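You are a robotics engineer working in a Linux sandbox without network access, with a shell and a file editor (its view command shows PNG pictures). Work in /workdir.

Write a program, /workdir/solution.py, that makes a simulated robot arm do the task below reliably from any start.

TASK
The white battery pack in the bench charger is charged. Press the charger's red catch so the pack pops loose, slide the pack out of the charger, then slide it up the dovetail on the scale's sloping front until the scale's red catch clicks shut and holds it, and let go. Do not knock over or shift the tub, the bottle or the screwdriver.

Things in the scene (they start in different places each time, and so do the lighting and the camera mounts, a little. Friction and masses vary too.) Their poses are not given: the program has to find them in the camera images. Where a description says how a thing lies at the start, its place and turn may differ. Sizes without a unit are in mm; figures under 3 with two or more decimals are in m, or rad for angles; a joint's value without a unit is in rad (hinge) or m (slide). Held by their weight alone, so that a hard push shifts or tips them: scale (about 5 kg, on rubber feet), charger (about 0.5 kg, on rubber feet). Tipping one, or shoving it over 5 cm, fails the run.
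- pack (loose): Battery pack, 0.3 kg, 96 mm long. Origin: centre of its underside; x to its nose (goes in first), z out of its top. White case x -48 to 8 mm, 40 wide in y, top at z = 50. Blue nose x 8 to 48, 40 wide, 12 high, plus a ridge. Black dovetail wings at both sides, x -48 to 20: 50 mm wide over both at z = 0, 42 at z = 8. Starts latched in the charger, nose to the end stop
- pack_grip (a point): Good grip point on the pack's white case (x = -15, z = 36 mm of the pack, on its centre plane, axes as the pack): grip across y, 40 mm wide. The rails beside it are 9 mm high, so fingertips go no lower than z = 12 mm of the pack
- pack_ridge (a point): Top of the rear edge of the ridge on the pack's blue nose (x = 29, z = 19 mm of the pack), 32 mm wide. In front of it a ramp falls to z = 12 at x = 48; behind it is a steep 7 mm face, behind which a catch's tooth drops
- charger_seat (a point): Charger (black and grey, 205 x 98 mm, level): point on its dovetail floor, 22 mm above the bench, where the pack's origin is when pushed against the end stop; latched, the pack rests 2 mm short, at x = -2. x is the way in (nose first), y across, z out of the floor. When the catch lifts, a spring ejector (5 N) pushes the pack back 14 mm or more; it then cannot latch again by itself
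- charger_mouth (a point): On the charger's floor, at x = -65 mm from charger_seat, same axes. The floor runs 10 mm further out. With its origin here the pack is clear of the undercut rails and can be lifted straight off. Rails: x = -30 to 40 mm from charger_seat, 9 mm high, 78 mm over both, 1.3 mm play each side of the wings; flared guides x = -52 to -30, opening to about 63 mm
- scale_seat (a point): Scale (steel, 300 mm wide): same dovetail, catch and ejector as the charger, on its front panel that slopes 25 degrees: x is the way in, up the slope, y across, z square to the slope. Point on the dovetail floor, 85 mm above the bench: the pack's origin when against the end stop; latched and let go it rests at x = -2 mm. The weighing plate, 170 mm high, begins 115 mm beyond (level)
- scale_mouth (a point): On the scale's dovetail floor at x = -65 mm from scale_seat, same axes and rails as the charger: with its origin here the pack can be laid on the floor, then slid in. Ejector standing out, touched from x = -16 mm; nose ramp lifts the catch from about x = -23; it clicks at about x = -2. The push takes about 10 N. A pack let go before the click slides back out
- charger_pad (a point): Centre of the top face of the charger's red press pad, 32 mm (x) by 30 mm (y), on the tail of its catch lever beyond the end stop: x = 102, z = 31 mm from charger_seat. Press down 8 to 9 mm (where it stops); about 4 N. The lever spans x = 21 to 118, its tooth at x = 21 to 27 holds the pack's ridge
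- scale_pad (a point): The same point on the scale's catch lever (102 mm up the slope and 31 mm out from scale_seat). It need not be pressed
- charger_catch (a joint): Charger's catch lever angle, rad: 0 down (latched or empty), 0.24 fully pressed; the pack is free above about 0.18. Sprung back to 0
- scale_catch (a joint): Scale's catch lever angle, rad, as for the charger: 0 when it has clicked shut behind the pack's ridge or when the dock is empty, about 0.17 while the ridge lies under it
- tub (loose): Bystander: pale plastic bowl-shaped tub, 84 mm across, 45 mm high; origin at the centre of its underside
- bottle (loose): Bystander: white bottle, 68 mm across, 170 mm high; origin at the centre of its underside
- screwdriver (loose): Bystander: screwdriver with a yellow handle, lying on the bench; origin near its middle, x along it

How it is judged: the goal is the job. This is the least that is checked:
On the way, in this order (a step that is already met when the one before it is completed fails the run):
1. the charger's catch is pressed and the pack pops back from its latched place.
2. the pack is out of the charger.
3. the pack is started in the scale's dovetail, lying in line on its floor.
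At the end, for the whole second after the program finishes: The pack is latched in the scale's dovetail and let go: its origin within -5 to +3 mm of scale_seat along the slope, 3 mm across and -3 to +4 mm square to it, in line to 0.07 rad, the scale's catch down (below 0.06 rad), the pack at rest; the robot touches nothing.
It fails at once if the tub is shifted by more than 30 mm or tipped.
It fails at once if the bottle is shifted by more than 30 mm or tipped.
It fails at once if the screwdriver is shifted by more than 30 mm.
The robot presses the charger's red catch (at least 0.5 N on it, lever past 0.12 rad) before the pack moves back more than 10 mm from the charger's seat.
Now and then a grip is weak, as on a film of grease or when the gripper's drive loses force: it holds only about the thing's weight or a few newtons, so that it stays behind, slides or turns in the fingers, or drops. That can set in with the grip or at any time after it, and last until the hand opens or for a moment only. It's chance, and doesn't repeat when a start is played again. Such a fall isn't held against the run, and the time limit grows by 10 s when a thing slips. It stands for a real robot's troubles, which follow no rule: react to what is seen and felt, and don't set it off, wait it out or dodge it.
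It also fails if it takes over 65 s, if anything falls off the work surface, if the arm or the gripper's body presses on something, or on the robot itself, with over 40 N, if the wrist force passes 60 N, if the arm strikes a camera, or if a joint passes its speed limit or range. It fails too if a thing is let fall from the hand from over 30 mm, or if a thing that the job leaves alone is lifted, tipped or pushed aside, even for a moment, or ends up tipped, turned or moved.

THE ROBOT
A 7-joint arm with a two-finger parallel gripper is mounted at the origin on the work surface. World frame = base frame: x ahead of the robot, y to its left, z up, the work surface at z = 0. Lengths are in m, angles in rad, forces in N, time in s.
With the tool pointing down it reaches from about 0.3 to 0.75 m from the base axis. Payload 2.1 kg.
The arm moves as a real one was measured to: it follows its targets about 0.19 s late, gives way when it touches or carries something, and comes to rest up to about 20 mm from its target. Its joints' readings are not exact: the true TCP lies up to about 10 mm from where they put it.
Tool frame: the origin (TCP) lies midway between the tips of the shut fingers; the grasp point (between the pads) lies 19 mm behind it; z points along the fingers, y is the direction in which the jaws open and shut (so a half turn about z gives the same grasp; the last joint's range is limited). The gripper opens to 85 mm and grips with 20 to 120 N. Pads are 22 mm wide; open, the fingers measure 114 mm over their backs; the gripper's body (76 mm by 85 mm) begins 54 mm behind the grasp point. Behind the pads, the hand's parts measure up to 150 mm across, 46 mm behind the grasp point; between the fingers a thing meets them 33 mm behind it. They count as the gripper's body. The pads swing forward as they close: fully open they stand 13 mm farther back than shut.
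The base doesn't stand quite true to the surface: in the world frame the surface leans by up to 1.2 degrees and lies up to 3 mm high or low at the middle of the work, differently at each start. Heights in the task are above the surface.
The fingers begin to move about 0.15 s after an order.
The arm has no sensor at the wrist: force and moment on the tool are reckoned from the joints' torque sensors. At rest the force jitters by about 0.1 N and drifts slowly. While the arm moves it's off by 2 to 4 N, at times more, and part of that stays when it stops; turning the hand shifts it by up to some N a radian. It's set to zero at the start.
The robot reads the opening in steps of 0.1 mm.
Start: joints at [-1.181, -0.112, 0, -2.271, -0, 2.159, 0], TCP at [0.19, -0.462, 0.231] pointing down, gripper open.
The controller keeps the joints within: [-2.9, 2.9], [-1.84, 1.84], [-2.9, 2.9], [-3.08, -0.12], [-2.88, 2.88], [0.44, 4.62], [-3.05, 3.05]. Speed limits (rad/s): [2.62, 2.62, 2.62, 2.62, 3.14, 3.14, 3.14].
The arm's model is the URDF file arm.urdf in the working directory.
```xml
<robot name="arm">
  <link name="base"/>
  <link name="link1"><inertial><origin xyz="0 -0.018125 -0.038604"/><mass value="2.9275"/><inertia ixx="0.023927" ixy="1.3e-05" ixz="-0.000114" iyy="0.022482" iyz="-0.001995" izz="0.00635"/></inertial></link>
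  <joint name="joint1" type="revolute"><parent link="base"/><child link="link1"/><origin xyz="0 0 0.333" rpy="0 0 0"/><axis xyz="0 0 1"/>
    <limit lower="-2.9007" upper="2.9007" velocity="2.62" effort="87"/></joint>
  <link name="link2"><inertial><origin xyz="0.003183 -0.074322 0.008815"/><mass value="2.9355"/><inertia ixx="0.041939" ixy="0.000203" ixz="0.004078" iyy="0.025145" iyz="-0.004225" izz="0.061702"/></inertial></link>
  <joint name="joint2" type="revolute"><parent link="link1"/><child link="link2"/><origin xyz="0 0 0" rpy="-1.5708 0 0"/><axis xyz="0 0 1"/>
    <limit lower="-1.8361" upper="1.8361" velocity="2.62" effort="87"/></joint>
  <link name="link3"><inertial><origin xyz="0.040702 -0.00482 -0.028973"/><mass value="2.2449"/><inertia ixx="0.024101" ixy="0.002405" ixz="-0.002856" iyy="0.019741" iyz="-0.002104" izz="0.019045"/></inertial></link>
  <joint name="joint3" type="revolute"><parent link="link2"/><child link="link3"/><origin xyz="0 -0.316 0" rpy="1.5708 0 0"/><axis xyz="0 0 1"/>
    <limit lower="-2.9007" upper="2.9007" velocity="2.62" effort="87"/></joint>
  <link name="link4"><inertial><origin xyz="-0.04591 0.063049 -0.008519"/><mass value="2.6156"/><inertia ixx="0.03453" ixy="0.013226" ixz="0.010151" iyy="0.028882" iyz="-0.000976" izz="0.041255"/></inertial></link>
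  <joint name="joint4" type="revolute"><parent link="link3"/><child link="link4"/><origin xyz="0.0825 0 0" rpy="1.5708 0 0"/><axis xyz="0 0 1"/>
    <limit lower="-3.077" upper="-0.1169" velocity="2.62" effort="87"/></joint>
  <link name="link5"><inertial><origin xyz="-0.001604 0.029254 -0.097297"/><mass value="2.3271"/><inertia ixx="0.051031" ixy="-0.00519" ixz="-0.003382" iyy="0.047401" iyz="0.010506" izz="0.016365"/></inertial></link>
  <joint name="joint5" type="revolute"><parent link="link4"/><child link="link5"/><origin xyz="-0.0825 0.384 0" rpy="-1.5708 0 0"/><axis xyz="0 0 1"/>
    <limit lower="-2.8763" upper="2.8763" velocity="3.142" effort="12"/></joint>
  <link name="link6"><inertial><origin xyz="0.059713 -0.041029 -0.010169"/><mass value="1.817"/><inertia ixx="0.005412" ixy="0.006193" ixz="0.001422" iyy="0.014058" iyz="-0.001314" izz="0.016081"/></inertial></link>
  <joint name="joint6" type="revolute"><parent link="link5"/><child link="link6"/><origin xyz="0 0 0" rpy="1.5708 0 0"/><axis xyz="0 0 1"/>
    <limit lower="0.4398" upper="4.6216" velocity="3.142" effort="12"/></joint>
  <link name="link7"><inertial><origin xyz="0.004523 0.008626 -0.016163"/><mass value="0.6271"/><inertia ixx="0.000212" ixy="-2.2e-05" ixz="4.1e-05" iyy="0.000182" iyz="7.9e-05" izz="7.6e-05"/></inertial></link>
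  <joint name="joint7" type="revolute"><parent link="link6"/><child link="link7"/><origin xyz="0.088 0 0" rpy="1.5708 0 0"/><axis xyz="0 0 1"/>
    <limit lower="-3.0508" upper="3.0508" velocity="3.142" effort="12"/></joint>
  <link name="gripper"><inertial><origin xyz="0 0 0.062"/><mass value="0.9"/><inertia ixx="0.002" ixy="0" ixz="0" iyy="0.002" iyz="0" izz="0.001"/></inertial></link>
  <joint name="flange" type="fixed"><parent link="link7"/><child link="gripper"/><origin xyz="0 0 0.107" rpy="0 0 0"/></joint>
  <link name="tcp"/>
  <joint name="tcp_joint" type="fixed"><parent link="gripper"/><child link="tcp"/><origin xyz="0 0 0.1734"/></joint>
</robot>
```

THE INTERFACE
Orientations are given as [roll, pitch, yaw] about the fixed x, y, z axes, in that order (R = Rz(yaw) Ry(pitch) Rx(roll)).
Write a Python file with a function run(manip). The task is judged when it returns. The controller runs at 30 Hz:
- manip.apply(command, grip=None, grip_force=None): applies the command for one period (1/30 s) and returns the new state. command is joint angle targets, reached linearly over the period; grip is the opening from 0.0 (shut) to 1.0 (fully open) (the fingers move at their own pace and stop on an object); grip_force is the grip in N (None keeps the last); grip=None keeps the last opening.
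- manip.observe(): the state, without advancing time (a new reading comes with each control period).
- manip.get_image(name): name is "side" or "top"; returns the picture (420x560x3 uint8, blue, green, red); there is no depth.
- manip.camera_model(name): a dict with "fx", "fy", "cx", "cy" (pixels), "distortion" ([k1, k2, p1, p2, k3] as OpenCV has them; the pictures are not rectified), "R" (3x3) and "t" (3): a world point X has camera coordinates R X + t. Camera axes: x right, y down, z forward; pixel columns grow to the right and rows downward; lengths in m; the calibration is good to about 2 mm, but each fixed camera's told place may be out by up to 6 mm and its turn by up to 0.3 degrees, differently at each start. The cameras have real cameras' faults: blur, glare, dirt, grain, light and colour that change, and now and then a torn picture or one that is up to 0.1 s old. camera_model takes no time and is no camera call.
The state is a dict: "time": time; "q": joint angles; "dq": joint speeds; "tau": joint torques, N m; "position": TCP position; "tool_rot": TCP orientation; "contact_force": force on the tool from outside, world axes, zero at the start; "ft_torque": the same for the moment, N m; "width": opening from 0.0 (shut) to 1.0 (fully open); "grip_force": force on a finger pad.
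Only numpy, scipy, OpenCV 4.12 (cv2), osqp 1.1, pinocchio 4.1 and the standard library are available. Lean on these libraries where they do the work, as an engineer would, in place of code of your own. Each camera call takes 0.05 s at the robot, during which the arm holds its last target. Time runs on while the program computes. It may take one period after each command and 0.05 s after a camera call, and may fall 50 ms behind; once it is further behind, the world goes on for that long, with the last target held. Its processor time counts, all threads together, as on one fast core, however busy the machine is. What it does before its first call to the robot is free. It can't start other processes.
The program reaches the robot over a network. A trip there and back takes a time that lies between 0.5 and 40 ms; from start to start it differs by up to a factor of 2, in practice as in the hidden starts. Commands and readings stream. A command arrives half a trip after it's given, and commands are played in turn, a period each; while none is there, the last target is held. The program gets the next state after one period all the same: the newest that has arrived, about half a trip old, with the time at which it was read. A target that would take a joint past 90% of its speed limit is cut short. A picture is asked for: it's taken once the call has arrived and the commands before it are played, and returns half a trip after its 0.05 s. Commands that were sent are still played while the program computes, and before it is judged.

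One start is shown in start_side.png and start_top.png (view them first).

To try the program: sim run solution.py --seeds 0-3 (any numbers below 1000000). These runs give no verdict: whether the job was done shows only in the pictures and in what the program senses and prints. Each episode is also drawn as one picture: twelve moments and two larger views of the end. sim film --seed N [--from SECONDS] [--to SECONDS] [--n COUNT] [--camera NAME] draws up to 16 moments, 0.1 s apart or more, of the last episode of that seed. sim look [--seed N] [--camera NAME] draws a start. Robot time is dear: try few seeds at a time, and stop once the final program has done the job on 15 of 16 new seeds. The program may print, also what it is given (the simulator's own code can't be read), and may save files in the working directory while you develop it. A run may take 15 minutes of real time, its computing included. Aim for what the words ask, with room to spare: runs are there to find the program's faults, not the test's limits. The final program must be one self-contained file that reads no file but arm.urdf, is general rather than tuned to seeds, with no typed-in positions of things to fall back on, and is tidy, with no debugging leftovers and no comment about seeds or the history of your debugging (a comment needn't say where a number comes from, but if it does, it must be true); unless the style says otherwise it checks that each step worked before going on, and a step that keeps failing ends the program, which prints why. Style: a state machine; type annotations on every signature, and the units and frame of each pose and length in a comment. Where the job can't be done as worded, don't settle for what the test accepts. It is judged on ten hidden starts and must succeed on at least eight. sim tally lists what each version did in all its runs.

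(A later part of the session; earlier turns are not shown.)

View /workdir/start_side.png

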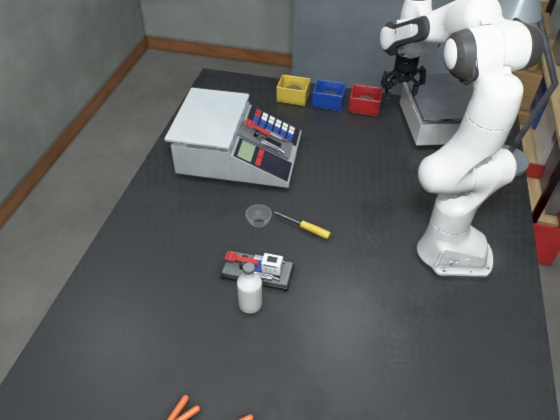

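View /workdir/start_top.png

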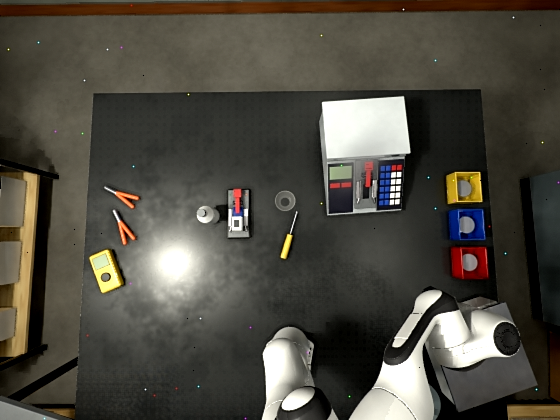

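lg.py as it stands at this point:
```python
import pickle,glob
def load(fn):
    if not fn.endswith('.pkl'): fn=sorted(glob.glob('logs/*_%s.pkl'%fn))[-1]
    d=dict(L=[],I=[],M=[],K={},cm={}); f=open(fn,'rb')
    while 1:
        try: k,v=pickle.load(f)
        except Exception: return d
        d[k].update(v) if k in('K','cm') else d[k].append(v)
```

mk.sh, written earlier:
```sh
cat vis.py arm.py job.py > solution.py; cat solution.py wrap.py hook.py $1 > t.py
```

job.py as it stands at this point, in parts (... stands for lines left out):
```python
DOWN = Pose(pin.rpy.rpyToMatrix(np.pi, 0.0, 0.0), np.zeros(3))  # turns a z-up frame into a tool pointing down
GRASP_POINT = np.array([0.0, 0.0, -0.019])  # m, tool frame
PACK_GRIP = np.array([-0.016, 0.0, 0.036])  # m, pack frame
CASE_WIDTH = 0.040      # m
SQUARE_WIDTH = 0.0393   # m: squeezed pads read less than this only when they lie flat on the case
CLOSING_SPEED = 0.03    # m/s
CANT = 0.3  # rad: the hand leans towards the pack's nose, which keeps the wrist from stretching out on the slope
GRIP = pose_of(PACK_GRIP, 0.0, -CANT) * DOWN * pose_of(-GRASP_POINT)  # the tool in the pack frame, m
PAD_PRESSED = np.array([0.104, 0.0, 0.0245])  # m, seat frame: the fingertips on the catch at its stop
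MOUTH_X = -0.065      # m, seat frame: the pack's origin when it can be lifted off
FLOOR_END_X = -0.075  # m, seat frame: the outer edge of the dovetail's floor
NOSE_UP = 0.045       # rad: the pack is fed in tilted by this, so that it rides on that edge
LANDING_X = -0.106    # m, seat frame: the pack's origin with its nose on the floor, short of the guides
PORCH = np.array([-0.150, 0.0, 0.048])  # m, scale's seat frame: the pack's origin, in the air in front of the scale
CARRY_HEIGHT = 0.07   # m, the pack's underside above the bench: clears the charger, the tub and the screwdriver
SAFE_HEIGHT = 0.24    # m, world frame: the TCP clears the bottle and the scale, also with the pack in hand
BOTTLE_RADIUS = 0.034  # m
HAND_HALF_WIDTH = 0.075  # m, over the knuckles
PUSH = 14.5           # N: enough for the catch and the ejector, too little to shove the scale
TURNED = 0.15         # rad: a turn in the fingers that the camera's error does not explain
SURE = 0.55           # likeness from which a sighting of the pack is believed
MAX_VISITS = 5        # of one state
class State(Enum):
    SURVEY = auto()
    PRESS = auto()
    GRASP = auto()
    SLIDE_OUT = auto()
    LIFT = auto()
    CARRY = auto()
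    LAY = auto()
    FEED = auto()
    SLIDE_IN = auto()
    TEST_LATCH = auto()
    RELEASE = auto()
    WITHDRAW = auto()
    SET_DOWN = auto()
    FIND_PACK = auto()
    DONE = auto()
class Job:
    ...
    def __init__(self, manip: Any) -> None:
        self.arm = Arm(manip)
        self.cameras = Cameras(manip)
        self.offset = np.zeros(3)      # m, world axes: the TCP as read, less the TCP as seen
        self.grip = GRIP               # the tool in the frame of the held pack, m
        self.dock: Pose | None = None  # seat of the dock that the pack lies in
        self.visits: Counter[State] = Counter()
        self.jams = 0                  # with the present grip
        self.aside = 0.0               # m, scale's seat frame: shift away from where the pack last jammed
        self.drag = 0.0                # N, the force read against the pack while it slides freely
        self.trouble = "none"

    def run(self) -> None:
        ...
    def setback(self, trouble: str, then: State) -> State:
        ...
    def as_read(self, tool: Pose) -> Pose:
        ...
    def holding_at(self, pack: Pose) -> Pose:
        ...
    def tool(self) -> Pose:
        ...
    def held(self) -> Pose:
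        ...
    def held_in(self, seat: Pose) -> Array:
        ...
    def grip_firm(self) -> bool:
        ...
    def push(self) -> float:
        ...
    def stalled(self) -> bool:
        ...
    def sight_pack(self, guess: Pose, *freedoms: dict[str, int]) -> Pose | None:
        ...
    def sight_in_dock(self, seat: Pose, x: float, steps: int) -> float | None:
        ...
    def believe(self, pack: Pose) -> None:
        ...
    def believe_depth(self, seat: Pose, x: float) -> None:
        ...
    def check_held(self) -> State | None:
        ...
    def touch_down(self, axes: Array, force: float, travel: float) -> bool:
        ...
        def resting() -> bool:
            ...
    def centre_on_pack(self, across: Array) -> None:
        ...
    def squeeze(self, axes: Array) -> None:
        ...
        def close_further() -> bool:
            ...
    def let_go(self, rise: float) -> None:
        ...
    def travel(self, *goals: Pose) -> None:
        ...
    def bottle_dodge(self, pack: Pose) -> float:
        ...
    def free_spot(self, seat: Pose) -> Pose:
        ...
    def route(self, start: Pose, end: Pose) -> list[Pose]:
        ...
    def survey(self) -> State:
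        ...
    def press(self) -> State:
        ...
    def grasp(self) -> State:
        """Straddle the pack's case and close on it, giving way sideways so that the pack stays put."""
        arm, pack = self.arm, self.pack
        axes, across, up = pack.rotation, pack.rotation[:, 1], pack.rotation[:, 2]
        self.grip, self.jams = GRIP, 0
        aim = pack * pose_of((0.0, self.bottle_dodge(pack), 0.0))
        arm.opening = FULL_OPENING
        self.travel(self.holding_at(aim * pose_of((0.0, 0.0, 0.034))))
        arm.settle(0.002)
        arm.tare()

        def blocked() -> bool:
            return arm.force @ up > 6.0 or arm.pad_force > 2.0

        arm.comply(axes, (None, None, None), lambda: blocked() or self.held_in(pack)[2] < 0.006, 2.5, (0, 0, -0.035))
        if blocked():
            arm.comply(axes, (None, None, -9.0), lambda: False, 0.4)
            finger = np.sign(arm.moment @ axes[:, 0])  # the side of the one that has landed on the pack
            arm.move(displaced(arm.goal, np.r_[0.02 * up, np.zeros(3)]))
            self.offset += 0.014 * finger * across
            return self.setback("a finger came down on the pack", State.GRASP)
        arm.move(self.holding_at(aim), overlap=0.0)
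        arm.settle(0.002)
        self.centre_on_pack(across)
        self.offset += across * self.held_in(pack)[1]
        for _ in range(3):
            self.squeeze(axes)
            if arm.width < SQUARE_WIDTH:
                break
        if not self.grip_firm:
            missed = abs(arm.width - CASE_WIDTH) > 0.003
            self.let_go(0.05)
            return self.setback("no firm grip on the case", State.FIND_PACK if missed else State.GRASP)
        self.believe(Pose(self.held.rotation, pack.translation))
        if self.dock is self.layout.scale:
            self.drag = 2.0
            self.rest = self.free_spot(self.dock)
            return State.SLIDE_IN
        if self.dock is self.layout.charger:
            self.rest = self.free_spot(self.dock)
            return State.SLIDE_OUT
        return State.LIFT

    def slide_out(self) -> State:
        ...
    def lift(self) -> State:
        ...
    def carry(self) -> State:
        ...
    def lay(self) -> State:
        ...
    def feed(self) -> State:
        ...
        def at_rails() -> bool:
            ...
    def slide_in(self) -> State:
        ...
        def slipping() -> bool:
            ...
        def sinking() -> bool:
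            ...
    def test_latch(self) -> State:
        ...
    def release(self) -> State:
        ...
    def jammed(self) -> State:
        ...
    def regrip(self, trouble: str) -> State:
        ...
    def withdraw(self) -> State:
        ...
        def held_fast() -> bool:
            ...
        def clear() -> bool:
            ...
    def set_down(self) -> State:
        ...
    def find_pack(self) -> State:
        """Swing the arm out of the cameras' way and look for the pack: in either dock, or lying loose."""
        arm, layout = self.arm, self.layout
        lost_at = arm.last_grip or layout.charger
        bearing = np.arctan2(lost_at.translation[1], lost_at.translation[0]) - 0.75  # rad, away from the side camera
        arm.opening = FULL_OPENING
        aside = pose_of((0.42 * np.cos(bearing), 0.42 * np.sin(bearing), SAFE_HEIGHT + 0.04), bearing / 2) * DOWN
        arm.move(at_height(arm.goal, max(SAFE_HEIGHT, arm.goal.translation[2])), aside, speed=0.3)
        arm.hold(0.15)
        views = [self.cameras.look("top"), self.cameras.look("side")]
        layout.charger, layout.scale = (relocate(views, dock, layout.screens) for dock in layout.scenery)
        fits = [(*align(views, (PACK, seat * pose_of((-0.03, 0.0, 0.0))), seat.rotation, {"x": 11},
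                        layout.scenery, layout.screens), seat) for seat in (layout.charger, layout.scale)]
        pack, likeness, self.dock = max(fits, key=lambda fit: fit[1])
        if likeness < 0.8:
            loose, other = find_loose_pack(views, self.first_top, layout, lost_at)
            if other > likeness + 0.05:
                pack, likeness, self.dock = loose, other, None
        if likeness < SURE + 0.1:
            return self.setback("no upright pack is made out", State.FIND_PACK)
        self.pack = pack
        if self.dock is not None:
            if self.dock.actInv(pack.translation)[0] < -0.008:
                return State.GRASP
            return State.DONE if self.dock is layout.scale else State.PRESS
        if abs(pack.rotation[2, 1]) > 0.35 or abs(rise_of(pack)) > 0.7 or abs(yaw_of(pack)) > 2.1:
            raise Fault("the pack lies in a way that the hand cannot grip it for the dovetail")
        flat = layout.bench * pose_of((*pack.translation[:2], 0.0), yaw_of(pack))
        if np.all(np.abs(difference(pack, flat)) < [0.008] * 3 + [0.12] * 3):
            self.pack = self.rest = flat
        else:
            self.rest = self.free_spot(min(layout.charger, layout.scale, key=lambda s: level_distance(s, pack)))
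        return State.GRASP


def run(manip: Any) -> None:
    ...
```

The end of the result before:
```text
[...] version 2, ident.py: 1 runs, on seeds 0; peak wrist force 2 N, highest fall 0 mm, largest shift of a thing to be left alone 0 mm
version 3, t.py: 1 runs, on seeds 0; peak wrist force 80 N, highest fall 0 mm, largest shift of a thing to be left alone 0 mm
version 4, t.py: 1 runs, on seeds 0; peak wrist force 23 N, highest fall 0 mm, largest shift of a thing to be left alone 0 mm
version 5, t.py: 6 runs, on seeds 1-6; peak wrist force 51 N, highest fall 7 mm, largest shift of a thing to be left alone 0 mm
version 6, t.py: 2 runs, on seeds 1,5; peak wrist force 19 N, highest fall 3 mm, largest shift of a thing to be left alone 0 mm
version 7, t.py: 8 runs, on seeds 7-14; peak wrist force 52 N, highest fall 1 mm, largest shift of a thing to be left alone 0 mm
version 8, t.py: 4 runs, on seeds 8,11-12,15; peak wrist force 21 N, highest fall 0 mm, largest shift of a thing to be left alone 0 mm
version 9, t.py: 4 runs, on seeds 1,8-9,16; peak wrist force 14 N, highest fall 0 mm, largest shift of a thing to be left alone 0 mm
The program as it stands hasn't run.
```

```bash
cd /workdir; sed -n '/def press/,/def grasp/p' job.py
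cat > inj.py <<'E'

def TEST(w):
    class I:
        t0=None; done=False
        def __getattr__(s,n): return getattr(w,n)
        def apply(s,c,g=None,f=None):
            t=w.last['time']
            if s.t0 is not None and DELAY<t-s.t0<DELAY+DUR: g=OPEN
            return w.apply(c,g,f)
    i=I(); m=w.mark
    def mark(n):
        m(n)
        if n==AT and i.t0 is None: i.t0=w.last['time']
    w.mark=mark
    return i
E
(echo "AT,DELAY,DUR,OPEN='carry',1.2,0.6,0.52"; cat inj.py) > i1.py
sh mk.sh i1.py; sim run t.py --seeds 17,18 | grep -v drawn
```

```text
    def press(self) -> State:
        """Press the charger's catch to its stop, and see that the pack has popped back."""
        arm, seat = self.arm, self.layout.charger
        aside = (0.0, -0.012, 0.012)[(self.visits[State.PRESS] - 1) % 3]  # m, seat frame: a retry aims elsewhere
        pressed = seat * pose_of(PAD_PRESSED + (0.0, aside, 0.0), -1.0) * DOWN  # knuckles turned away from the bottle
        arm.opening = 0.008
        self.travel(self.as_read(pressed * pose_of((0.0, 0.0, -0.025))))
        arm.settle(0.002)
        arm.tare()
        if self.touch_down(seat.rotation, 12.0, 0.04):
            self.offset[2] += (self.tool.translation - pressed.translation)[2]
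        arm.move(self.as_read(pressed * pose_of((0.0, 0.0, -0.075))), speed=0.2)
        arm.hold(0.1)
        x = self.sight_in_dock(seat, -0.03, 12)
        if x is None:
            return self.setback("the pack is not made out in the charger", State.FIND_PACK)
        if x > -0.01:
            return self.setback("the pack did not pop loose", State.PRESS)
        self.pack, self.dock = seat * pose_of((x, 0.0, 0.0)), seat
        arm.move(self.as_read(self.pack * pose_of((0.0, self.bottle_dodge(self.pack), 0.075)) * GRIP), speed=0.2)
        return State.GRASP

    def grasp(self) -> State:
seed 17: ran (45.45 s, 2.05 s of it while the program computed)
  peaks (forces smoothed over 0.04 s; joint_speed as a share of its limit): {'wrist_N': 13.3, 'joint_speed': 0.51}
  printed:
    logs/063353_725.pkl
     C [479.9 272.6  25.7] S [ 600.9 -247.7   82.2] bottle [ 47.4 124.8 -22. ] True
      9.1 press      off [0.  0.  6.9] grip [0. 0. 0.] 0.0 held [-49.8   0.3  75.9] w 7.9/0 <0.96 [-21.5   0.    0. ] 0.0>
     14.2 grasp      off [ 0.3 -5.   6.9] grip [-0.1  0.  -0.9] 0.0 held [-51.5  -0.   -0. ] w 38.8/80 
     15.1 slide_out  off [ 0.3 -5.   6.9] grip [-0.2  0.  -0.9] 0.0 held [-66.9  -2.4  -0.3] w 38.8/81 <0.90 [-17.9   0.    0. ] 0.0>
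     16.4 lift       off [ 0.3 -5.   6.9] grip [-0.2  0.  -0.9] 0.0 held [-69.6  -3.3  46.8] w 38.8/80 <0.93 [ 0.6  0.  -0.5] 0.6>
    19.8 s: the pack is gone from the fingers; next FIND_PACK
     19.8 carry      off [ 0.3 -5.   6.9] grip [-0.2  0.  -0.9] 0.0 held [-149.2   -0.5   47.6] w 0.0/0 
     21.9 find_pack  off [ 0.3 -5.   6.9] grip [-0.2  0.  -0.9] 0.0 held [-264.9 -145.   322.9] w 85.0/0 <0.50 [3.8 0.  0. ] 0.0> <0.43 [-0. -0. -0.] 0.0> <0.96 [ 0.1 -0.8  0. ] 0.0> <0.86 [-2.3 -3.3  0. ] 0.0> <0.87 [ 0.1 -0.5  0. ] 0.0> <0.63 [-3.5 -4.2  0. ] 0.0> <0.73 [ 5.5 -4.2  0. ] 0.0> <0.63 [3.7 2.3 0. ] 0.0> <0.93 [ -0.4   0.4 -30. ] 1.1> <0.93 [ 0.2  0.5 -0.3] 0.7>
     29.6 grasp      off [ 0.3 -4.9  6.9] grip [ 0.6 -0.   0.9] -0.0 held [ -78.  -213.1  -22. ] w 38.7/80 
     30.9 lift       off [ 0.3 -4.9  6.9] grip [ 0.6 -0.   0.9] -0.0 held [ -78.5 -212.2   45.3] w 38.7/80 <0.89 [ 1.1  0.  -3. ] 1.4>
     33.4 carry      off [ 0.3 -4.9  6.9] grip [ 0.6 -0.   0.9] 0.0 held [-149.9    0.1   47.1] w 38.4/86 <0.96 [ 0.4  0.  -4.8] -1.4>
     36.6 lay        off [ 0.2 -7.5  6.9] grip [-2.  -0.   4.5] -0.0 held [-102.5    2.    -1.3] w 38.4/87 <0.96 [ 2.4  1.7 -0. ] -1.9>
     38.5 feed       off [ 0.2 -7.5  6.9] grip [-2.6 -0.   3.7] 0.9 held [-61.    0.2   1.4] w 38.4/87 
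     41.4 slide_in   off [ 0.2 -7.5  6.9] grip [-2.6 -0.   3.7] 0.9 held [-1.1  1.4  2.9] w 38.4/87 
     42.6 test_latch off [ 0.2 -7.5  6.9] grip [-2.6 -0.   3.7] 0.9 held [-2.4  1.3  2.3] w 38.4/87 
     44.0 release    off [ 0.2 -7.5  6.9] grip [-2.6 -0.   3.7] 0.9 held [24.7  1.1 87.2] w 66.0/0 <0.90 [12.7  0.   0. ] 0.0>
    The pack is latched in the scale.
seed 18: ran (25.0 s, 2.46 s of it while the program computed)
  peaks (forces smoothed over 0.04 s; joint_speed as a share of its limit): {'wrist_N': 9.52, 'joint_speed': 0.44}
  printed:
    logs/063354_757.pkl
     C [ 450.9 -178.1   20.4] S [568.3 297.1  87.3] bottle [ 39.3 129.7 -22. ] True
      8.7 press      off [0. 0. 7.] grip [0. 0. 0.] 0.0 held [-42.5  -0.2  75.9] w 7.9/0 <0.92 [-14.7  -0.    0. ] 0.0>
     13.7 grasp      off [ 0.4 -8.3  6.9] grip [ 0.3 -0.5  0.5] 0.0 held [-44.7   0.   -0. ] w 38.8/80 
     14.8 slide_out  off [ 0.4 -8.3  6.9] grip [-0.1 -0.5  0.5] 0.0 held [-66.3  -2.   -0.4] w 38.8/80 <0.89 [-17.6  -0.   -0. ] 0.0>
     16.1 lift       off [ 0.4 -8.3  6.9] grip [-0.1 -0.5  0.5] 0.0 held [-69.5  -2.6  46.3] w 38.8/80 <0.88 [ 0.7  0.  -0.7] 3.5>
    19.8 s: the pack is gone from the fingers; next FIND_PACK
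     19.8 carry      off [ 0.4 -8.3  6.9] grip [-0.1 -0.5  0.5] 0.0 held [-150.3    0.2   48.3] w 0.0/0 
    Stopped: the pack lies in a way that the hand cannot grip it for the dovetail
2 run
```

```bash
cd /workdir; ls -t pics | head; cat ims.py; python3 ims.py 063354_757 19 26
```

```text
film_45_18.png
film_45_17.png
film_43_16.png
film_43_9.png
film_43_8.png
film_43_1.png
film_39_15.png
film_39_12.png
film_39_11.png
film_39_8.png
import sys,lg,cv2,numpy as np
d=lg.load(sys.argv[1]); rows={'side':[],'top':[]}; seen=set()
a,b=(float(sys.argv[2]),float(sys.argv[3])) if len(sys.argv)>2 else (1,99)
for t,n,im,s in d['I']:
    if (t,n) in seen or not a<=t<=b: continue
    seen.add((t,n)); m=d['cm'][n]; p=s['position'].copy(); p[2]=min(p[2],.15); c=m['R']@p+m['t']; u,v=int(m['fx']*c[0]/c[2]+m['cx']),int(m['fy']*c[1]/c[2]+m['cy'])
    r=52 if n=='side' else 39; x=cv2.resize(cv2.getRectSubPix(im,(2*r,2*r),(u,v)),(380,380),interpolation=cv2.INTER_CUBIC); cv2.putText(x,'%.1f'%t,(5,15),0,.6,(0,255,255)); rows[n].append(x)
A=rows['side']+rows['top']; A+=[A[0]*0]*(-len(A)%5)
cv2.imwrite('z4.png',np.vstack([np.hstack(A[i:i+5]) for i in range(0,len(A),5)]))
Traceback (most recent call last):
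  File "/workdir/ims.py", line 2, in <module>
    d=lg.load(sys.argv[1]); rows={'side':[],'top':[]}; seen=set()
  File "/workdir/lg.py", line 3, in load
    if not fn.endswith('.pkl'): fn=sorted(glob.glob('logs/*_%s.pkl'%fn))[-1]
                                   ~~~~~~~~~~~~~~~~~~~~~~~~~~~~~~~~~~~~~^^^^
IndexError: list index out of range
```

```bash
cd /workdir; python3 ims.py 757 19 26; python3 -c "
import lg,cv2,numpy as np
d=lg.load('757'); I=d['I']; a=[x for x in I if x[1]=='top'][-1][2]; b=[x for x in I if x[1]=='side'][-1][2]
cv2.imwrite('z1.png',cv2.resize(np.hstack([a,b]),None,fx=1.6,fy=1.6,interpolation=cv2.INTER_CUBIC))"
```

View /workdir/z1.png

View /workdir/pics/film_45_18.png

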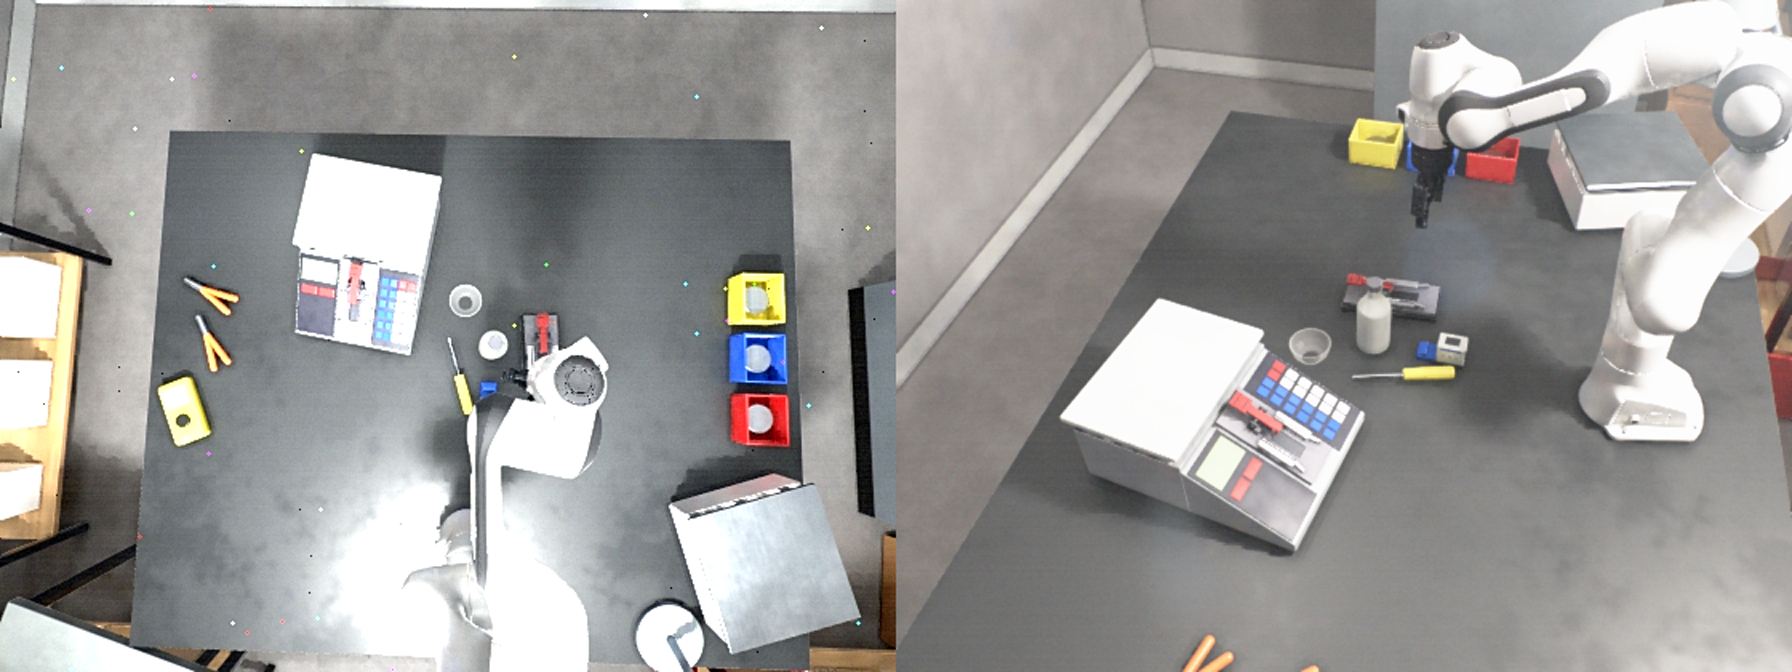

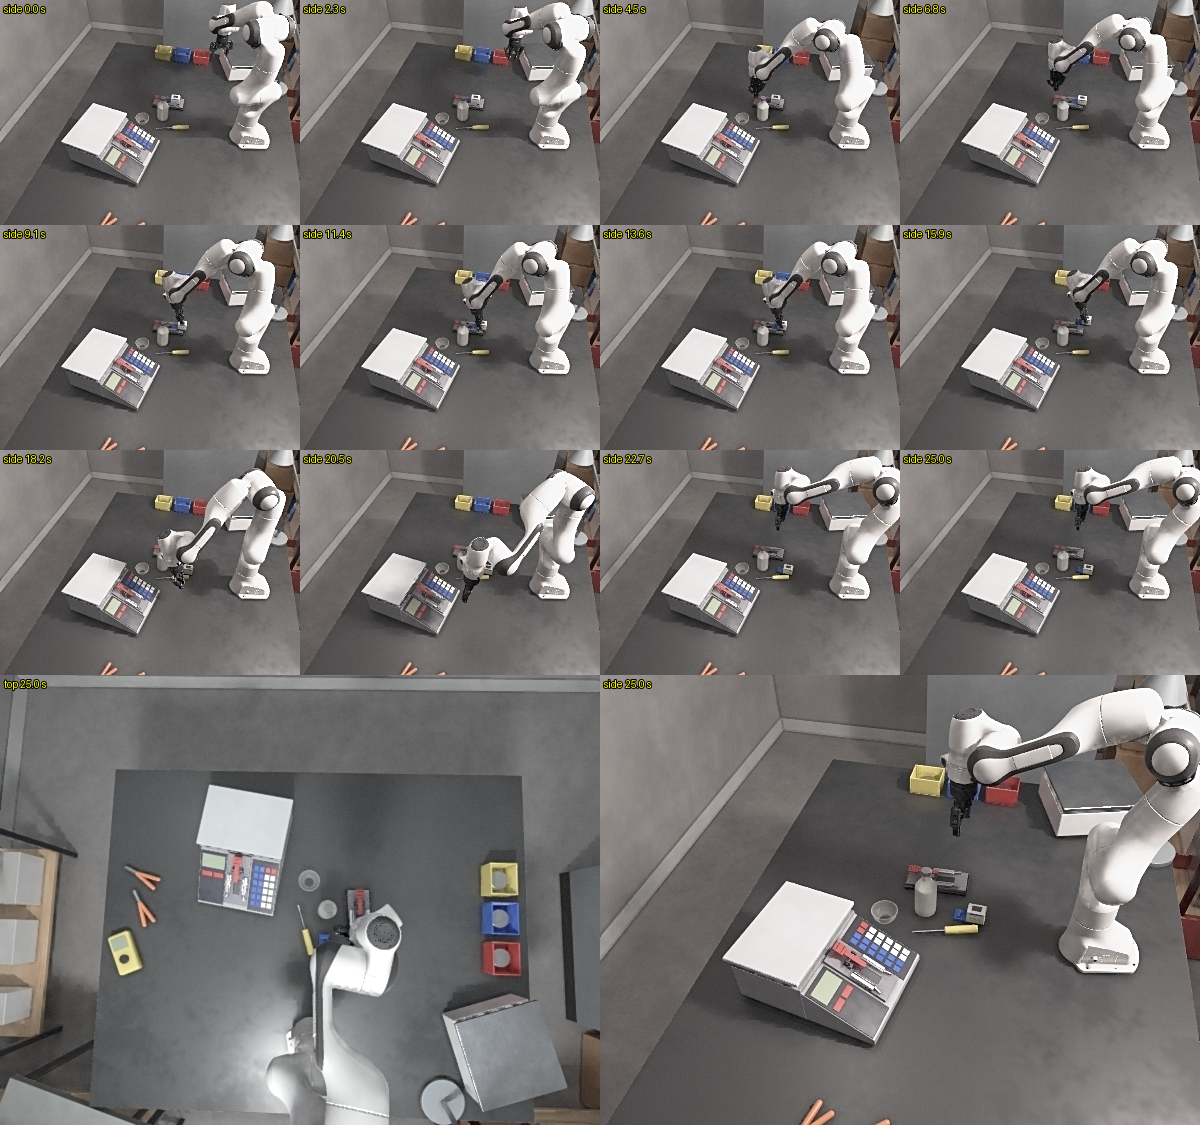

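```bash
cd /workdir; python3 -c "
import lg,numpy as np
np.set_printoptions(precision=2,suppress=True)
for k in ('757','725'):
  d=lg.load(k)
  for s in d['L'][::45]: print(round(s['time'],1),s['q'],s['position'],round(s['width']*85,1))
"
```

```text
1.8 [-1.18 -0.11  0.   -2.28  0.    2.16 -0.  ] [ 0.19 -0.46  0.23] 85.0
3.3 [-0.68  0.12  0.37 -2.   -0.04  2.1   0.67] [ 0.55 -0.18  0.23] 7.9
4.8 [-0.58  0.39  0.27 -2.11 -0.16  2.48  0.75] [ 0.55 -0.17  0.06] 7.9
6.3 [-0.57  0.4   0.26 -2.11 -0.16  2.5   0.76] [ 0.56 -0.17  0.06] 7.9
8.0 [-0.59  0.17  0.24 -2.21 -0.06  2.22  0.18] [ 0.47 -0.18  0.12] 7.9
9.5 [-0.56  0.13  0.17 -2.38 -0.17  2.23 -0.3 ] [ 0.38 -0.18  0.08] 85.0
11.0 [-0.55  0.21  0.16 -2.39 -0.2   2.31 -0.27] [ 0.38 -0.18  0.05] 82.1
12.5 [-0.55  0.22  0.15 -2.38 -0.21  2.31 -0.28] [ 0.38 -0.19  0.04] 54.1
14.0 [-0.56  0.22  0.15 -2.38 -0.21  2.32 -0.29] [ 0.38 -0.19  0.05] 38.8
15.7 [-0.57  0.09  0.13 -2.44 -0.18  2.25 -0.34] [ 0.36 -0.19  0.08] 38.8
17.4 [-0.47 -0.07  0.19 -2.6  -0.08  2.24 -0.24] [ 0.33 -0.12  0.09] 38.8
18.9 [ 0.16  0.13  0.48 -2.36  0.2   2.26  0.66] [0.33 0.31 0.1 ] 0.0
20.4 [ 0.42 -0.1   0.3  -2.43 -0.12  2.42  0.97] [0.39 0.32 0.18] 71.9
21.9 [ 0.1  -0.45 -0.34 -2.45 -0.16  2.02  0.02] [ 0.4  -0.11  0.28] 85.0
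1.2 [-1.18 -0.11 -0.   -2.28 -0.    2.16  0.  ] [ 0.19 -0.46  0.23] 85.0
2.7 [-0.62 -0.35  0.55 -2.46  0.23  2.13  0.81] [ 0.43 -0.02  0.23] 7.9
4.2 [-0.    0.54  0.49 -1.82 -0.31  2.28  1.58] [0.58 0.28 0.1 ] 7.9
5.7 [ 0.04  0.59  0.44 -1.83 -0.33  2.35  1.59] [0.58 0.28 0.06] 7.9
7.2 [ 0.04  0.48  0.44 -1.81 -0.24  2.24  1.54] [0.58 0.28 0.12] 7.9
8.9 [ 0.05  0.23  0.47 -2.13  0.05  2.09  0.49] [0.42 0.27 0.13] 7.9
10.4 [ 0.11  0.32  0.42 -2.17  0.02  2.2   0.45] [0.41 0.27 0.07] 85.0
11.9 [ 0.12  0.36  0.4  -2.18  0.01  2.24  0.45] [0.41 0.27 0.05] 68.2
13.4 [ 0.12  0.36  0.39 -2.19  0.01  2.25  0.45] [0.41 0.26 0.05] 41.2
14.9 [ 0.12  0.33  0.4  -2.24  0.02  2.28  0.44] [0.39 0.26 0.05] 38.8
16.8 [ 0.12  0.22  0.4  -2.24  0.07  2.17  0.42] [0.39 0.26 0.1 ] 38.8
18.3 [-0.16  0.04  0.02 -2.44 -0.03  2.19 -0.11] [ 0.39 -0.06  0.1 ] 44.2
19.8 [-0.45  0.09 -0.09 -2.54  0.2   2.73 -0.67] [ 0.42 -0.25  0.08] 0.0
21.3 [-0.67 -0.39 -0.16 -2.47 -0.02  2.13 -0.49] [ 0.3  -0.32  0.26] 85.0
24.5 [-0.64 -0.55  0.1  -2.56 -0.01  1.9  -0.31] [ 0.29 -0.19  0.26] 85.0
26.0 [-0.23  0.12  0.34 -2.46 -0.04  2.27  0.03] [0.39 0.05 0.06] 85.0
27.5 [-0.21  0.22  0.32 -2.46 -0.09  2.36  0.06] [0.39 0.05 0.03] 85.0
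29.0 [-0.21  0.22  0.32 -2.46 -0.09  2.36  0.06] [0.39 0.05 0.03] 48.1
30.5 [-0.2   0.09  0.32 -2.44 -0.02  2.22  0.01] [0.39 0.05 0.08] 38.7
32.1 [-0.34  0.08  0.1  -2.4  -0.09  2.19 -0.2 ] [ 0.4  -0.11  0.09] 38.4
33.9 [-0.54  0.08  0.   -2.55  0.19  2.73 -0.67] [ 0.42 -0.24  0.08] 38.4
35.4 [-0.53  0.22  0.04 -2.42  0.23  2.79 -0.66] [ 0.47 -0.25  0.06] 38.4
37.0 [-0.52  0.25  0.04 -2.39  0.23  2.8  -0.65] [ 0.49 -0.25  0.06] 38.4
38.5 [-0.48  0.28  0.02 -2.27  0.15  2.68 -0.56] [ 0.51 -0.25  0.07] 38.4
40.0 [-0.46  0.32  0.02 -2.14  0.12  2.59 -0.51] [ 0.55 -0.25  0.09] 38.4
41.5 [-0.45  0.34  0.02 -2.08  0.11  2.56 -0.49] [ 0.57 -0.25  0.1 ] 38.4
43.0 [-0.45  0.34  0.02 -2.09  0.11  2.56 -0.49] [ 0.57 -0.25  0.1 ] 66.0
```

```bash
cd /workdir; python3 - <<'E'
s=open('job.py').read()
s=s.replace('''        """Swing the arm out of the cameras' way and look for the pack: in either dock, or lying loose."""
        arm, layout = self.arm, self.layout
        lost_at = arm.last_grip or layout.charger
        bearing = np.arctan2(lost_at.translation[1], lost_at.translation[0]) - 0.75  # rad, away from the side camera
        arm.opening = FULL_OPENING
        aside = pose_of((0.42 * np.cos(bearing), 0.42 * np.sin(bearing), SAFE_HEIGHT + 0.04), bearing / 2) * DOWN
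        arm.move(at_height(arm.goal, max(SAFE_HEIGHT, arm.goal.translation[2])), aside, speed=0.3)
        arm.hold(0.15)
''','''        """Take the arm out of the cameras' way and look for the pack: in either dock, or lying loose."""
        arm, layout = self.arm, self.layout
        lost_at = arm.last_grip or layout.charger
        self.travel(self.home)
''')
s=s.replace('''        self.cameras = Cameras(manip)
''','''        self.cameras = Cameras(manip)
        self.home = at_height(self.arm.pose, SAFE_HEIGHT)  # world frame as read, m: out of both cameras' way
''')
s=s.replace("self.grip, self.jams = GRIP, 0\n","self.grip, self.jams, self.aside = GRIP, 0, 0.0\n")
open('job.py','w').write(s)
E
cat > inj.py <<'E'

def TEST(w):
    import os
    for k,mode in enumerate(MODES):
        try: os.close(os.open('slots/%d'%k,os.O_CREAT|os.O_EXCL)); break
        except FileExistsError: pass
    print('MODE',mode); AT,DELAY,DUR,F,FAKE=mode
    class I:
        t0=None; done=False; g=39.7
        def __getattr__(s,n): return getattr(w,n)
        def apply(s,c,g=None,f=None):
            t=w.last['time']
            on=s.t0 is not None and not s.done and DELAY<t-s.t0<DELAY+DUR
            if on and g>0: s.done=True; on=False
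            if on and w.last['width']<.42: s.done=True; on=False
            if on:
                s.g+=np.clip(.004*(w.last['grip_force']-F),-.03,.05) if t-s.t0-DELAY>.3 and F>0 else 0
                g=s.g/85 if F>0 else .5
            r=w.apply(c,g,f)
            if on and FAKE: r=dict(r,grip_force=80.,width=38.8/85)
            return r
    i=I(); m=w.mark
    def mark(n):
        m(n)
        if n==AT and i.t0 is None: i.t0=w.last['time']
    w.mark=mark
    return i
E
(echo "MODES=[('lay',0.0,0.5,0,0),('feed',0.8,0.6,0,0),('slide_in',0.3,6,2.5,1),('slide_out',-1,6,0.5,1)]"; cat inj.py) > i1.py
rm -rf slots; mkdir slots; sh mk.sh i1.py; sim run t.py --seeds 19-22 | grep -v drawn
```

```text
seed 19: stopped at 30.09 s: the force at the wrist passed 60 N (30.09 s, 1.04 s of it while the program computed)
  peaks (forces smoothed over 0.04 s; joint_speed as a share of its limit): {'wrist_N': 60.18, 'joint_speed': 0.52}
  printed:
    logs/063615_219.pkl
    MODE ('feed', 0.8, 0.6, 0, 0)
     C [ 540.8 -330.2   19.9] S [621.4 138.2  86.7] bottle [ 16.5 124.8 -22. ] True
      8.5 press      off [0. 0. 3.] grip [0. 0. 0.] 0.0 held [-36.9  -1.6  75.2] w 7.9/0 <0.87 [-8.9  0.  -0. ] -0.0>
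     13.5 grasp      off [  0.3 -11.4   2.9] grip [-0.2 -0.5  0.1] 0.0 held [-38.9  -0.    0. ] w 38.9/80 
     14.8 slide_out  off [  0.3 -11.4   2.9] grip [-0.8 -0.5  0.1] -0.0 held [-66.1  -1.7  -0.5] w 38.9/81 <0.85 [-17.4   0.    0. ] -0.0>
     16.1 lift       off [  0.3 -11.4   2.9] grip [-0.8 -0.5  0.1] -0.0 held [-68.8  -1.8  46.6] w 38.9/80 <0.86 [ 0.5  0.  -0.6] 1.5>
     19.8 carry      off [  0.3 -11.4   2.9] grip [-0.8 -0.5 -1.3] 0.0 held [-150.3   -0.4   49.3] w 38.9/80 <0.84 [-5.9 -0.   7.4] 0.1>
     23.1 lay        off [ 1.2 -5.9  3. ] grip [ 5.9 -0.5  1.1] 0.0 held [-110.8   -2.7   -0.9] w 38.9/81 <0.86 [-6.7 -5.7  0. ] 0.1>
    24.1 s: the pack gave way in the fingers; next WITHDRAW
     24.1 feed       off [ 1.2 -5.9  3. ] grip [ 5.9 -0.5  1.1] 0.0 held [-84.6   0.3  -0.1] w 41.8/0 
    25.7 s: the grip has given way; next SET_DOWN
     25.7 withdraw   off [ 1.2 -5.9  3. ] grip [12.2 -0.5 -5.4] 10.3 held [-159.6    0.2   54.9] w 38.4/58 <0.56 [-11.9   0.    6.2] -10.3> <0.56 [-11.9   0.    6.2] -10.3>
seed 20: ran (54.44 s, 1.57 s of it while the program computed)
  peaks (forces smoothed over 0.04 s; joint_speed as a share of its limit): {'wrist_N': 15.37, 'joint_speed': 0.52}
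  printed:
    logs/063615_993.pkl
    MODE ('slide_out', -1, 6, 0.5, 1)
     C [ 537.6 -309.5   23.9] S [623.4 200.3  83.6] bottle [-18.1 127.  -22. ] True
      8.1 press      off [0.  0.  9.2] grip [0. 0. 0.] 0.0 held [-40.1  -6.1  75.3] w 7.9/0 <0.80 [-11.7   0.    0. ] -0.0>
     13.3 grasp      off [-0.1  0.5  9.2] grip [-0.  -0.6 -0.3] 0.0 held [-41.7   0.   -0. ] w 38.9/80 
    15.7 s: the pack stayed behind in the rails; next GRASP
     15.7 slide_out  off [-0.1  0.5  9.2] grip [-0.  -0.6 -0.3] 0.0 held [-56.7   1.   37.2] w 66.0/0 <0.68 [19.3 -0.  -0. ] -0.0>
     20.8 grasp      off [ 0.1 -0.5  9.2] grip [ 1.2 -0.5  0.3] 0.0 held [-31.5  -0.   -0. ] w 37.2/79 
     22.2 slide_out  off [ 0.1 -0.5  9.2] grip [ 1.2 -0.5  0.3] -0.0 held [-67.2   0.2  -0.9] w 37.2/80 <0.53 [-3.7  0.  -0. ] -0.0>
     23.6 lift       off [ 0.1 -0.5  9.2] grip [10.6 -0.5  0.3] 0.0 held [-79.4  -1.4  46.9] w 37.2/80 <0.72 [-15.4  -0.    1.1] -2.6> <0.62 [ -6.7  -0.  -13.1] 31.9>
    28.4 s: the grip has given way; next SET_DOWN
     28.4 carry      off [ 0.1 -0.5  9.2] grip [30.8 -0.5 -7.4] 4.1 held [-173.8   -0.2   56.7] w 37.2/80 <0.56 [-10.3   0.    5.7] -7.3> <0.73 [-22.2   0.    8.8] -4.1>
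     33.7 set_down   off [ 0.1 -0.5  9.2] grip [30.8 -0.5 -7.4] 4.1 held [-124.3    0.7   62.1] w 66.0/0 <0.88 [-3.1 -2.1  0. ] 0.0>
     39.2 grasp      off [-0.1 -2.4  9.2] grip [ 0.6 -0.4  0.1] 0.0 held [ 50.4 529.8 -22. ] w 38.7/79 
     40.6 lift       off [-0.1 -2.4  9.2] grip [ 0.6 -0.4  0.1] 0.0 held [ 49.1 528.4  45.7] w 38.4/85 <0.86 [ 1.2 -0.   2.3] 1.1>
     41.6 carry      off [-0.1 -2.4  9.2] grip [ 0.6 -0.4  0.1] 0.0 held [-148.4   -0.1   47.2] w 38.4/85 <0.76 [3.3 0.  5.4] 0.7> <0.76 [3.3 0.  5.4] 0.7>
     45.3 lay        off [0.4 2.4 9.2] grip [-3.4 -0.4  1.3] 0.0 held [-101.8   -3.2   -1.2] w 38.4/86 <0.80 [ 4.  -4.5  0. ] 0.4>
     47.2 feed       off [0.4 2.4 9.2] grip [-1.7 -0.4  3.2] -2.4 held [-60.2   0.4   0.8] w 38.4/85 
     50.4 slide_in   off [0.4 2.4 9.2] grip [-1.7 -0.4  3.2] -2.4 held [ 1.7 -0.6  3.8] w 38.4/84 
     51.5 test_latch off [0.4 2.4 9.2] grip [-1.7 -0.4  3.2] -2.4 held [ 0.1 -0.5  3.5] w 38.4/85 
     52.9 release    off [0.4 2.4 9.2] grip [-1.7 -0.4  3.2] -2.4 held [31.3  1.  87.2] w 66.0/0 <0.61 [11.7  0.   0. ] -0.0>
    The pack is latched in the scale.
seed 21: ran (52.74 s, 2.16 s of it while the program computed)
  peaks (forces smoothed over 0.04 s; joint_speed as a share of its limit): {'wrist_N': 15.54, 'joint_speed': 0.53}
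  printed:
    logs/063615_536.pkl
    MODE ('lay', 0.0, 0.5, 0, 0)
     C [467.6 338.4  23.5] S [ 565.3 -201.6   84.1] bottle [-10.8 127.5 -22. ] False
     10.1 press      off [0.  0.  2.7] grip [0. 0. 0.] 0.0 held [-39.6  -5.2  75.9] w 7.9/0 <0.90 [-10.2  -0.   -0. ] 0.0>
     14.2 grasp      off [-1.3 -5.4  2.7] grip [0.1 0.  0.5] 0.0 held [-40.2   0.   -0. ] w 38.9/80 
     15.4 slide_out  off [-1.3 -5.4  2.7] grip [-0.   0.   0.5] 0.0 held [-66.9  -1.4   0.1] w 38.9/80 <0.66 [-17.9  -0.   -0. ] 0.0>
     16.8 lift       off [-1.3 -5.4  2.7] grip [-0.   0.   0.5] 0.0 held [-69.   -3.2  46.6] w 38.9/80 <0.62 [-3.3  0.   0.6] -2.8> <0.62 [-3.3  0.   0.6] -2.8>
     22.1 carry      off [-1.3 -5.4  2.7] grip [-0.   0.   0.5] 0.0 held [-150.4   -0.4   49.8] w 38.9/80 <0.85 [ 0.3 -0.  -2.9] 0.3>
    25.3 s: the nose did not come to rest on the floor; next WITHDRAW
     25.3 lay        off [-1.3 -5.4  2.7] grip [-0.   0.   0.5] 0.0 held [-104.9    0.3   13.4] w -0.0/2 
    26.8 s: the pack is gone from the fingers; next FIND_PACK
     26.8 withdraw   off [-1.3 -5.4  2.7] grip [-0.   0.   0.5] 0.0 held [-148.8    0.1   49.6] w 0.0/0 
     29.0 find_pack  off [-1.3 -5.4  2.7] grip [-0.   0.   0.5] 0.0 held [-231.1 -325.6  264.9] w 0.0/0 <0.41 [ 5.3 -0.   0. ] 0.0> <0.40 [0.2 0.  0. ] 0.0> <0.96 [-0.4 -5.3  0. ] 0.0> <0.83 [-1.2  3.9  0. ] 0.0> <0.79 [ 2.4 -0.7  0. ] 0.0> <0.59 [-3. -3.  0.] 0.0> <0.13 [-2.4 -2.7  0. ] 0.0> <0.13 [-4.  -3.2  0. ] 0.0> <0.94 [ -0.6  -5.7 -26.8] -0.3> <0.94 [-0.4 -0.5 -0. ] -0.7>
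     37.6 grasp      off [-1.2 -3.3  2.7] grip [ 1.1 -0.1  0.9] 0.0 held [  79.7 -523.3  -22. ] w 39.3/79 
     38.9 lift       off [-1.2 -3.3  2.7] grip [ 1.1 -0.1  0.9] 0.0 held [  77.5 -524.1   45.3] w 39.1/80 <0.89 [ 2.6  0.  -0.8] -0.1>
     40.0 carry      off [-1.2 -3.3  2.7] grip [ 1.1 -0.1  0.9] 0.0 held [-148.7    0.9   48. ] w 39.1/80 <0.85 [-4.  -0.   2.9] 1.3>
     43.6 lay        off [-1.2 -2.7  2.7] grip [ 2.8 -0.1 -1.5] -0.0 held [-107.1   -0.9   -1.3] w 39.1/80 <0.84 [-1.5  0.5  0. ] 2.0>
     45.6 feed       off [-1.2 -2.7  2.7] grip [ 2.7 -0.1 -1.6] 0.2 held [-60.9   0.1   0.5] w 39.1/80 
     48.7 slide_in   off [-1.2 -2.7  2.7] grip [ 2.7 -0.1 -1.6] 0.2 held [-1.  -2.7  0.8] w 39.1/85 
     49.8 test_latch off [-1.2 -2.7  2.7] grip [ 2.7 -0.1 -1.6] 0.2 held [-2.2 -2.7  0.5] w 39.1/86 
     51.2 release    off [-1.2 -2.7  2.7] grip [ 2.7 -0.1 -1.6] 0.2 held [25.4 -2.1 86. ] w 66.0/0 <0.87 [13.7  0.  -0. ] 0.0>
    The pack is latched in the scale.
seed 22: ran (48.27 s, 6.78 s of it while the program computed)
  peaks (forces smoothed over 0.04 s; joint_speed as a share of its limit): {'wrist_N': 9.43, 'joint_speed': 0.5}
  printed:
    logs/063615_590.pkl
    MODE ('slide_in', 0.3, 6, 2.5, 1)
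     C [ 505.  -362.4   23.4] S [600.5 190.2  83.8] bottle [ -2.7 122.8 -22. ] True
      8.9 press      off [0. 0. 5.] grip [0. 0. 0.] 0.0 held [-39.6  -7.6  75.4] w 7.9/0 <0.91 [-10.7  -0.    0. ] -0.0>
     13.0 grasp      off [ 1.5 -7.2  5. ] grip [ 0.3 -0.1  0.4] 0.0 held [-40.7  -0.   -0. ] w 38.9/80 
     14.2 slide_out  off [ 1.5 -7.2  5. ] grip [ 0.1 -0.1  0.4] 0.0 held [-66.5  -0.1  -0.1] w 38.9/80 <0.90 [-17.8   0.    0. ] -0.0>
     15.6 lift       off [ 1.5 -7.2  5. ] grip [ 0.1 -0.1  0.4] -0.0 held [-70.4  -1.4  47. ] w 38.9/81 <0.91 [0.7 0.  0.8] 1.1>
     20.0 carry      off [ 1.5 -7.2  5. ] grip [ 0.1 -0.1 -6.3] 0.0 held [-151.9   -0.2   54.2] w 38.9/81 <0.91 [-1.3  0.  12.7] 0.7>
     23.4 lay        off [ 1.  -0.8  5. ] grip [ 4.5 -0.1 -4.2] -0.0 held [-109.5   -4.6   -1.4] w 38.9/81 <0.88 [-4.  -5.4  0. ] 2.6>
     25.4 feed       off [ 1.  -0.8  5. ] grip [ 4.3 -0.1 -4.5] 0.4 held [-61.   -0.1   0.4] w 38.9/81 
    27.9 s: the pack slipped on the way in; next WITHDRAW
     27.9 slide_in   off [ 1.  -0.8  5. ] grip [22.3 -0.1 -4.5] 0.4 held [-21.1  -0.6  -0.8] w 38.8/80 <0.89 [-3. -0.  0.] 0.0>
    31.9 s: the grip has given way; next SET_DOWN
     31.9 withdraw   off [ 1.  -0.8  5. ] grip [22.3 -0.1 -4.5] 0.4 held [-152.3    0.4   47.4] w 39.6/0 <0.36 [-11.6   0.    7.8] 6.0> <0.53 [-4.1  0.  -9.6] 36.5>
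    34.2 s: the pack was lost on the way down; next FIND_PACK
     34.2 set_down   off [ 1.  -0.8  5. ] grip [22.3 -0.1 -4.5] 0.4 held [-170.5   41.2   15.9] w -0.0/0 
    37.2 s: no upright pack is made out; next FIND_PACK
     37.2 find_pack  off [ 1.  -0.8  5. ] grip [22.3 -0.1 -4.5] 0.4 held [-359.3 -617.6  315.6] w 0.0/0 <0.63 [3.6 0.  0. ] -0.0> <0.38 [-2.5  0.  -0. ] 0.0> <0.61 [5.3 2.4 0. ] 0.0> <0.72 [ 0.3 -3.4  0. ] 0.0> <0.62 [-3.7 -0.9  0. ] 0.0> <0.12 [-0.6  2.5  0. ] 0.0> <0.58 [1.8 2.9 0. ] 0.0> <0.68 [-3.1  0.4  0. ] 0.0> <0.58 [ 4.  -6.7 37. ] 24.8> <0.60 [ 8.1 -1.5  2.7] 9.0>
    39.2 s: no upright pack is made out; next FIND_PACK
     39.2 find_pack  off [ 1.  -0.8  5. ] grip [22.3 -0.1 -4.5] 0.4 held [-359.1 -619.7  315.6] w 0.0/0 <0.61 [ 3.4  0.  -0. ] -0.0> <0.39 [-2.9 -0.   0. ] 0.0> <0.63 [5.4 2.7 0. ] 0.0> <0.69 [ 0.1 -4.3  0. ] 0.0> <0.60 [-3.7 -0.8  0. ] 0.0> <0.57 [ 2.3 -2.2  0. ] 0.0> <0.12 [-0.5  2.8  0. ] 0.0> <0.65 [-0.8  4.3  0. ] 0.0> <0.58 [ 4.3 -6.6 37.2] 25.2> <0.62 [ 8.5 -1.9 -0.2] 9.8>
    41.2 s: no upright pack is made out; next FIND_PACK
     41.2 find_pack  off [ 1.  -0.8  5. ] grip [22.3 -0.1 -4.5] 0.4 held [-358.9 -620.   315.6] w 0.0/0 <0.62 [3.3 0.  0. ] -0.0> <0.37 [-2.5  0.   0. ] 0.0> <0.62 [5.4 2.5 0. ] 0.0> <0.71 [ 0.2 -4.3  0. ] 0.0> <0.61 [-3.7 -0.6  0. ] 0.0> <0.56 [ 2.5 -2.1  0. ] 0.0> <0.12 [0.3 2.  0. ] 0.0> <0.68 [-3.1  0.5  0. ] 0.0> <0.59 [ 4.1 -6.4 37.6] 24.6> <0.61 [ 8.1 -3.   2.5] 8.9>
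    43.3 s: no upright pack is made out; next FIND_PACK
     43.3 find_pack  off [ 1.  -0.8  5. ] grip [22.3 -0.1 -4.5] 0.4 held [-358.8 -620.2  315.7] w 0.0/0 <0.63 [3.5 0.  0. ] -0.0> <0.38 [-2.5  0.   0. ] 0.0> <0.61 [5.3 2.5 0. ] 0.0> <0.72 [ 0.4 -3.6  0. ] 0.0> <0.62 [-3.6 -0.7  0. ] 0.0> <0.13 [0.2 2.1 0. ] 0.0> <0.75 [-3.9  3.4  0. ] 0.0> <0.68 [-3.1  0.3  0. ] 0.0> <0.57 [ 4.2 -6.8 36.8] 25.0> <0.61 [ 7.6 -1.  -0.7] 9.7>
    45.3 s: no upright pack is made out; next FIND_PACK
     45.3 find_pack  off [ 1.  -0.8  5. ] grip [22.3 -0.1 -4.5] 0.4 held [-358.8 -620.3  315.7] w 0.0/0 <0.62 [ 3.3 -0.   0. ] -0.0> <0.40 [-2.7  0.  -0. ] 0.0> <0.61 [5.4 2.6 0. ] 0.0> <0.73 [ 0.3 -4.3  0. ] 0.0> <0.61 [-3.7 -0.8  0. ] 0.0> <0.11 [-0.  -1.1  0. ] 0.0> <0.75 [-3.8  3.4  0. ] 0.0> <0.69 [-3.1  0.2  0. ] 0.0> <0.58 [ 4.3 -6.5 37.2] 25.4> <0.62 [ 8.5 -0.7 -0.4] 10.8>
    Stopped: FIND_PACK keeps failing; last trouble: no upright pack is made out
4 run
```

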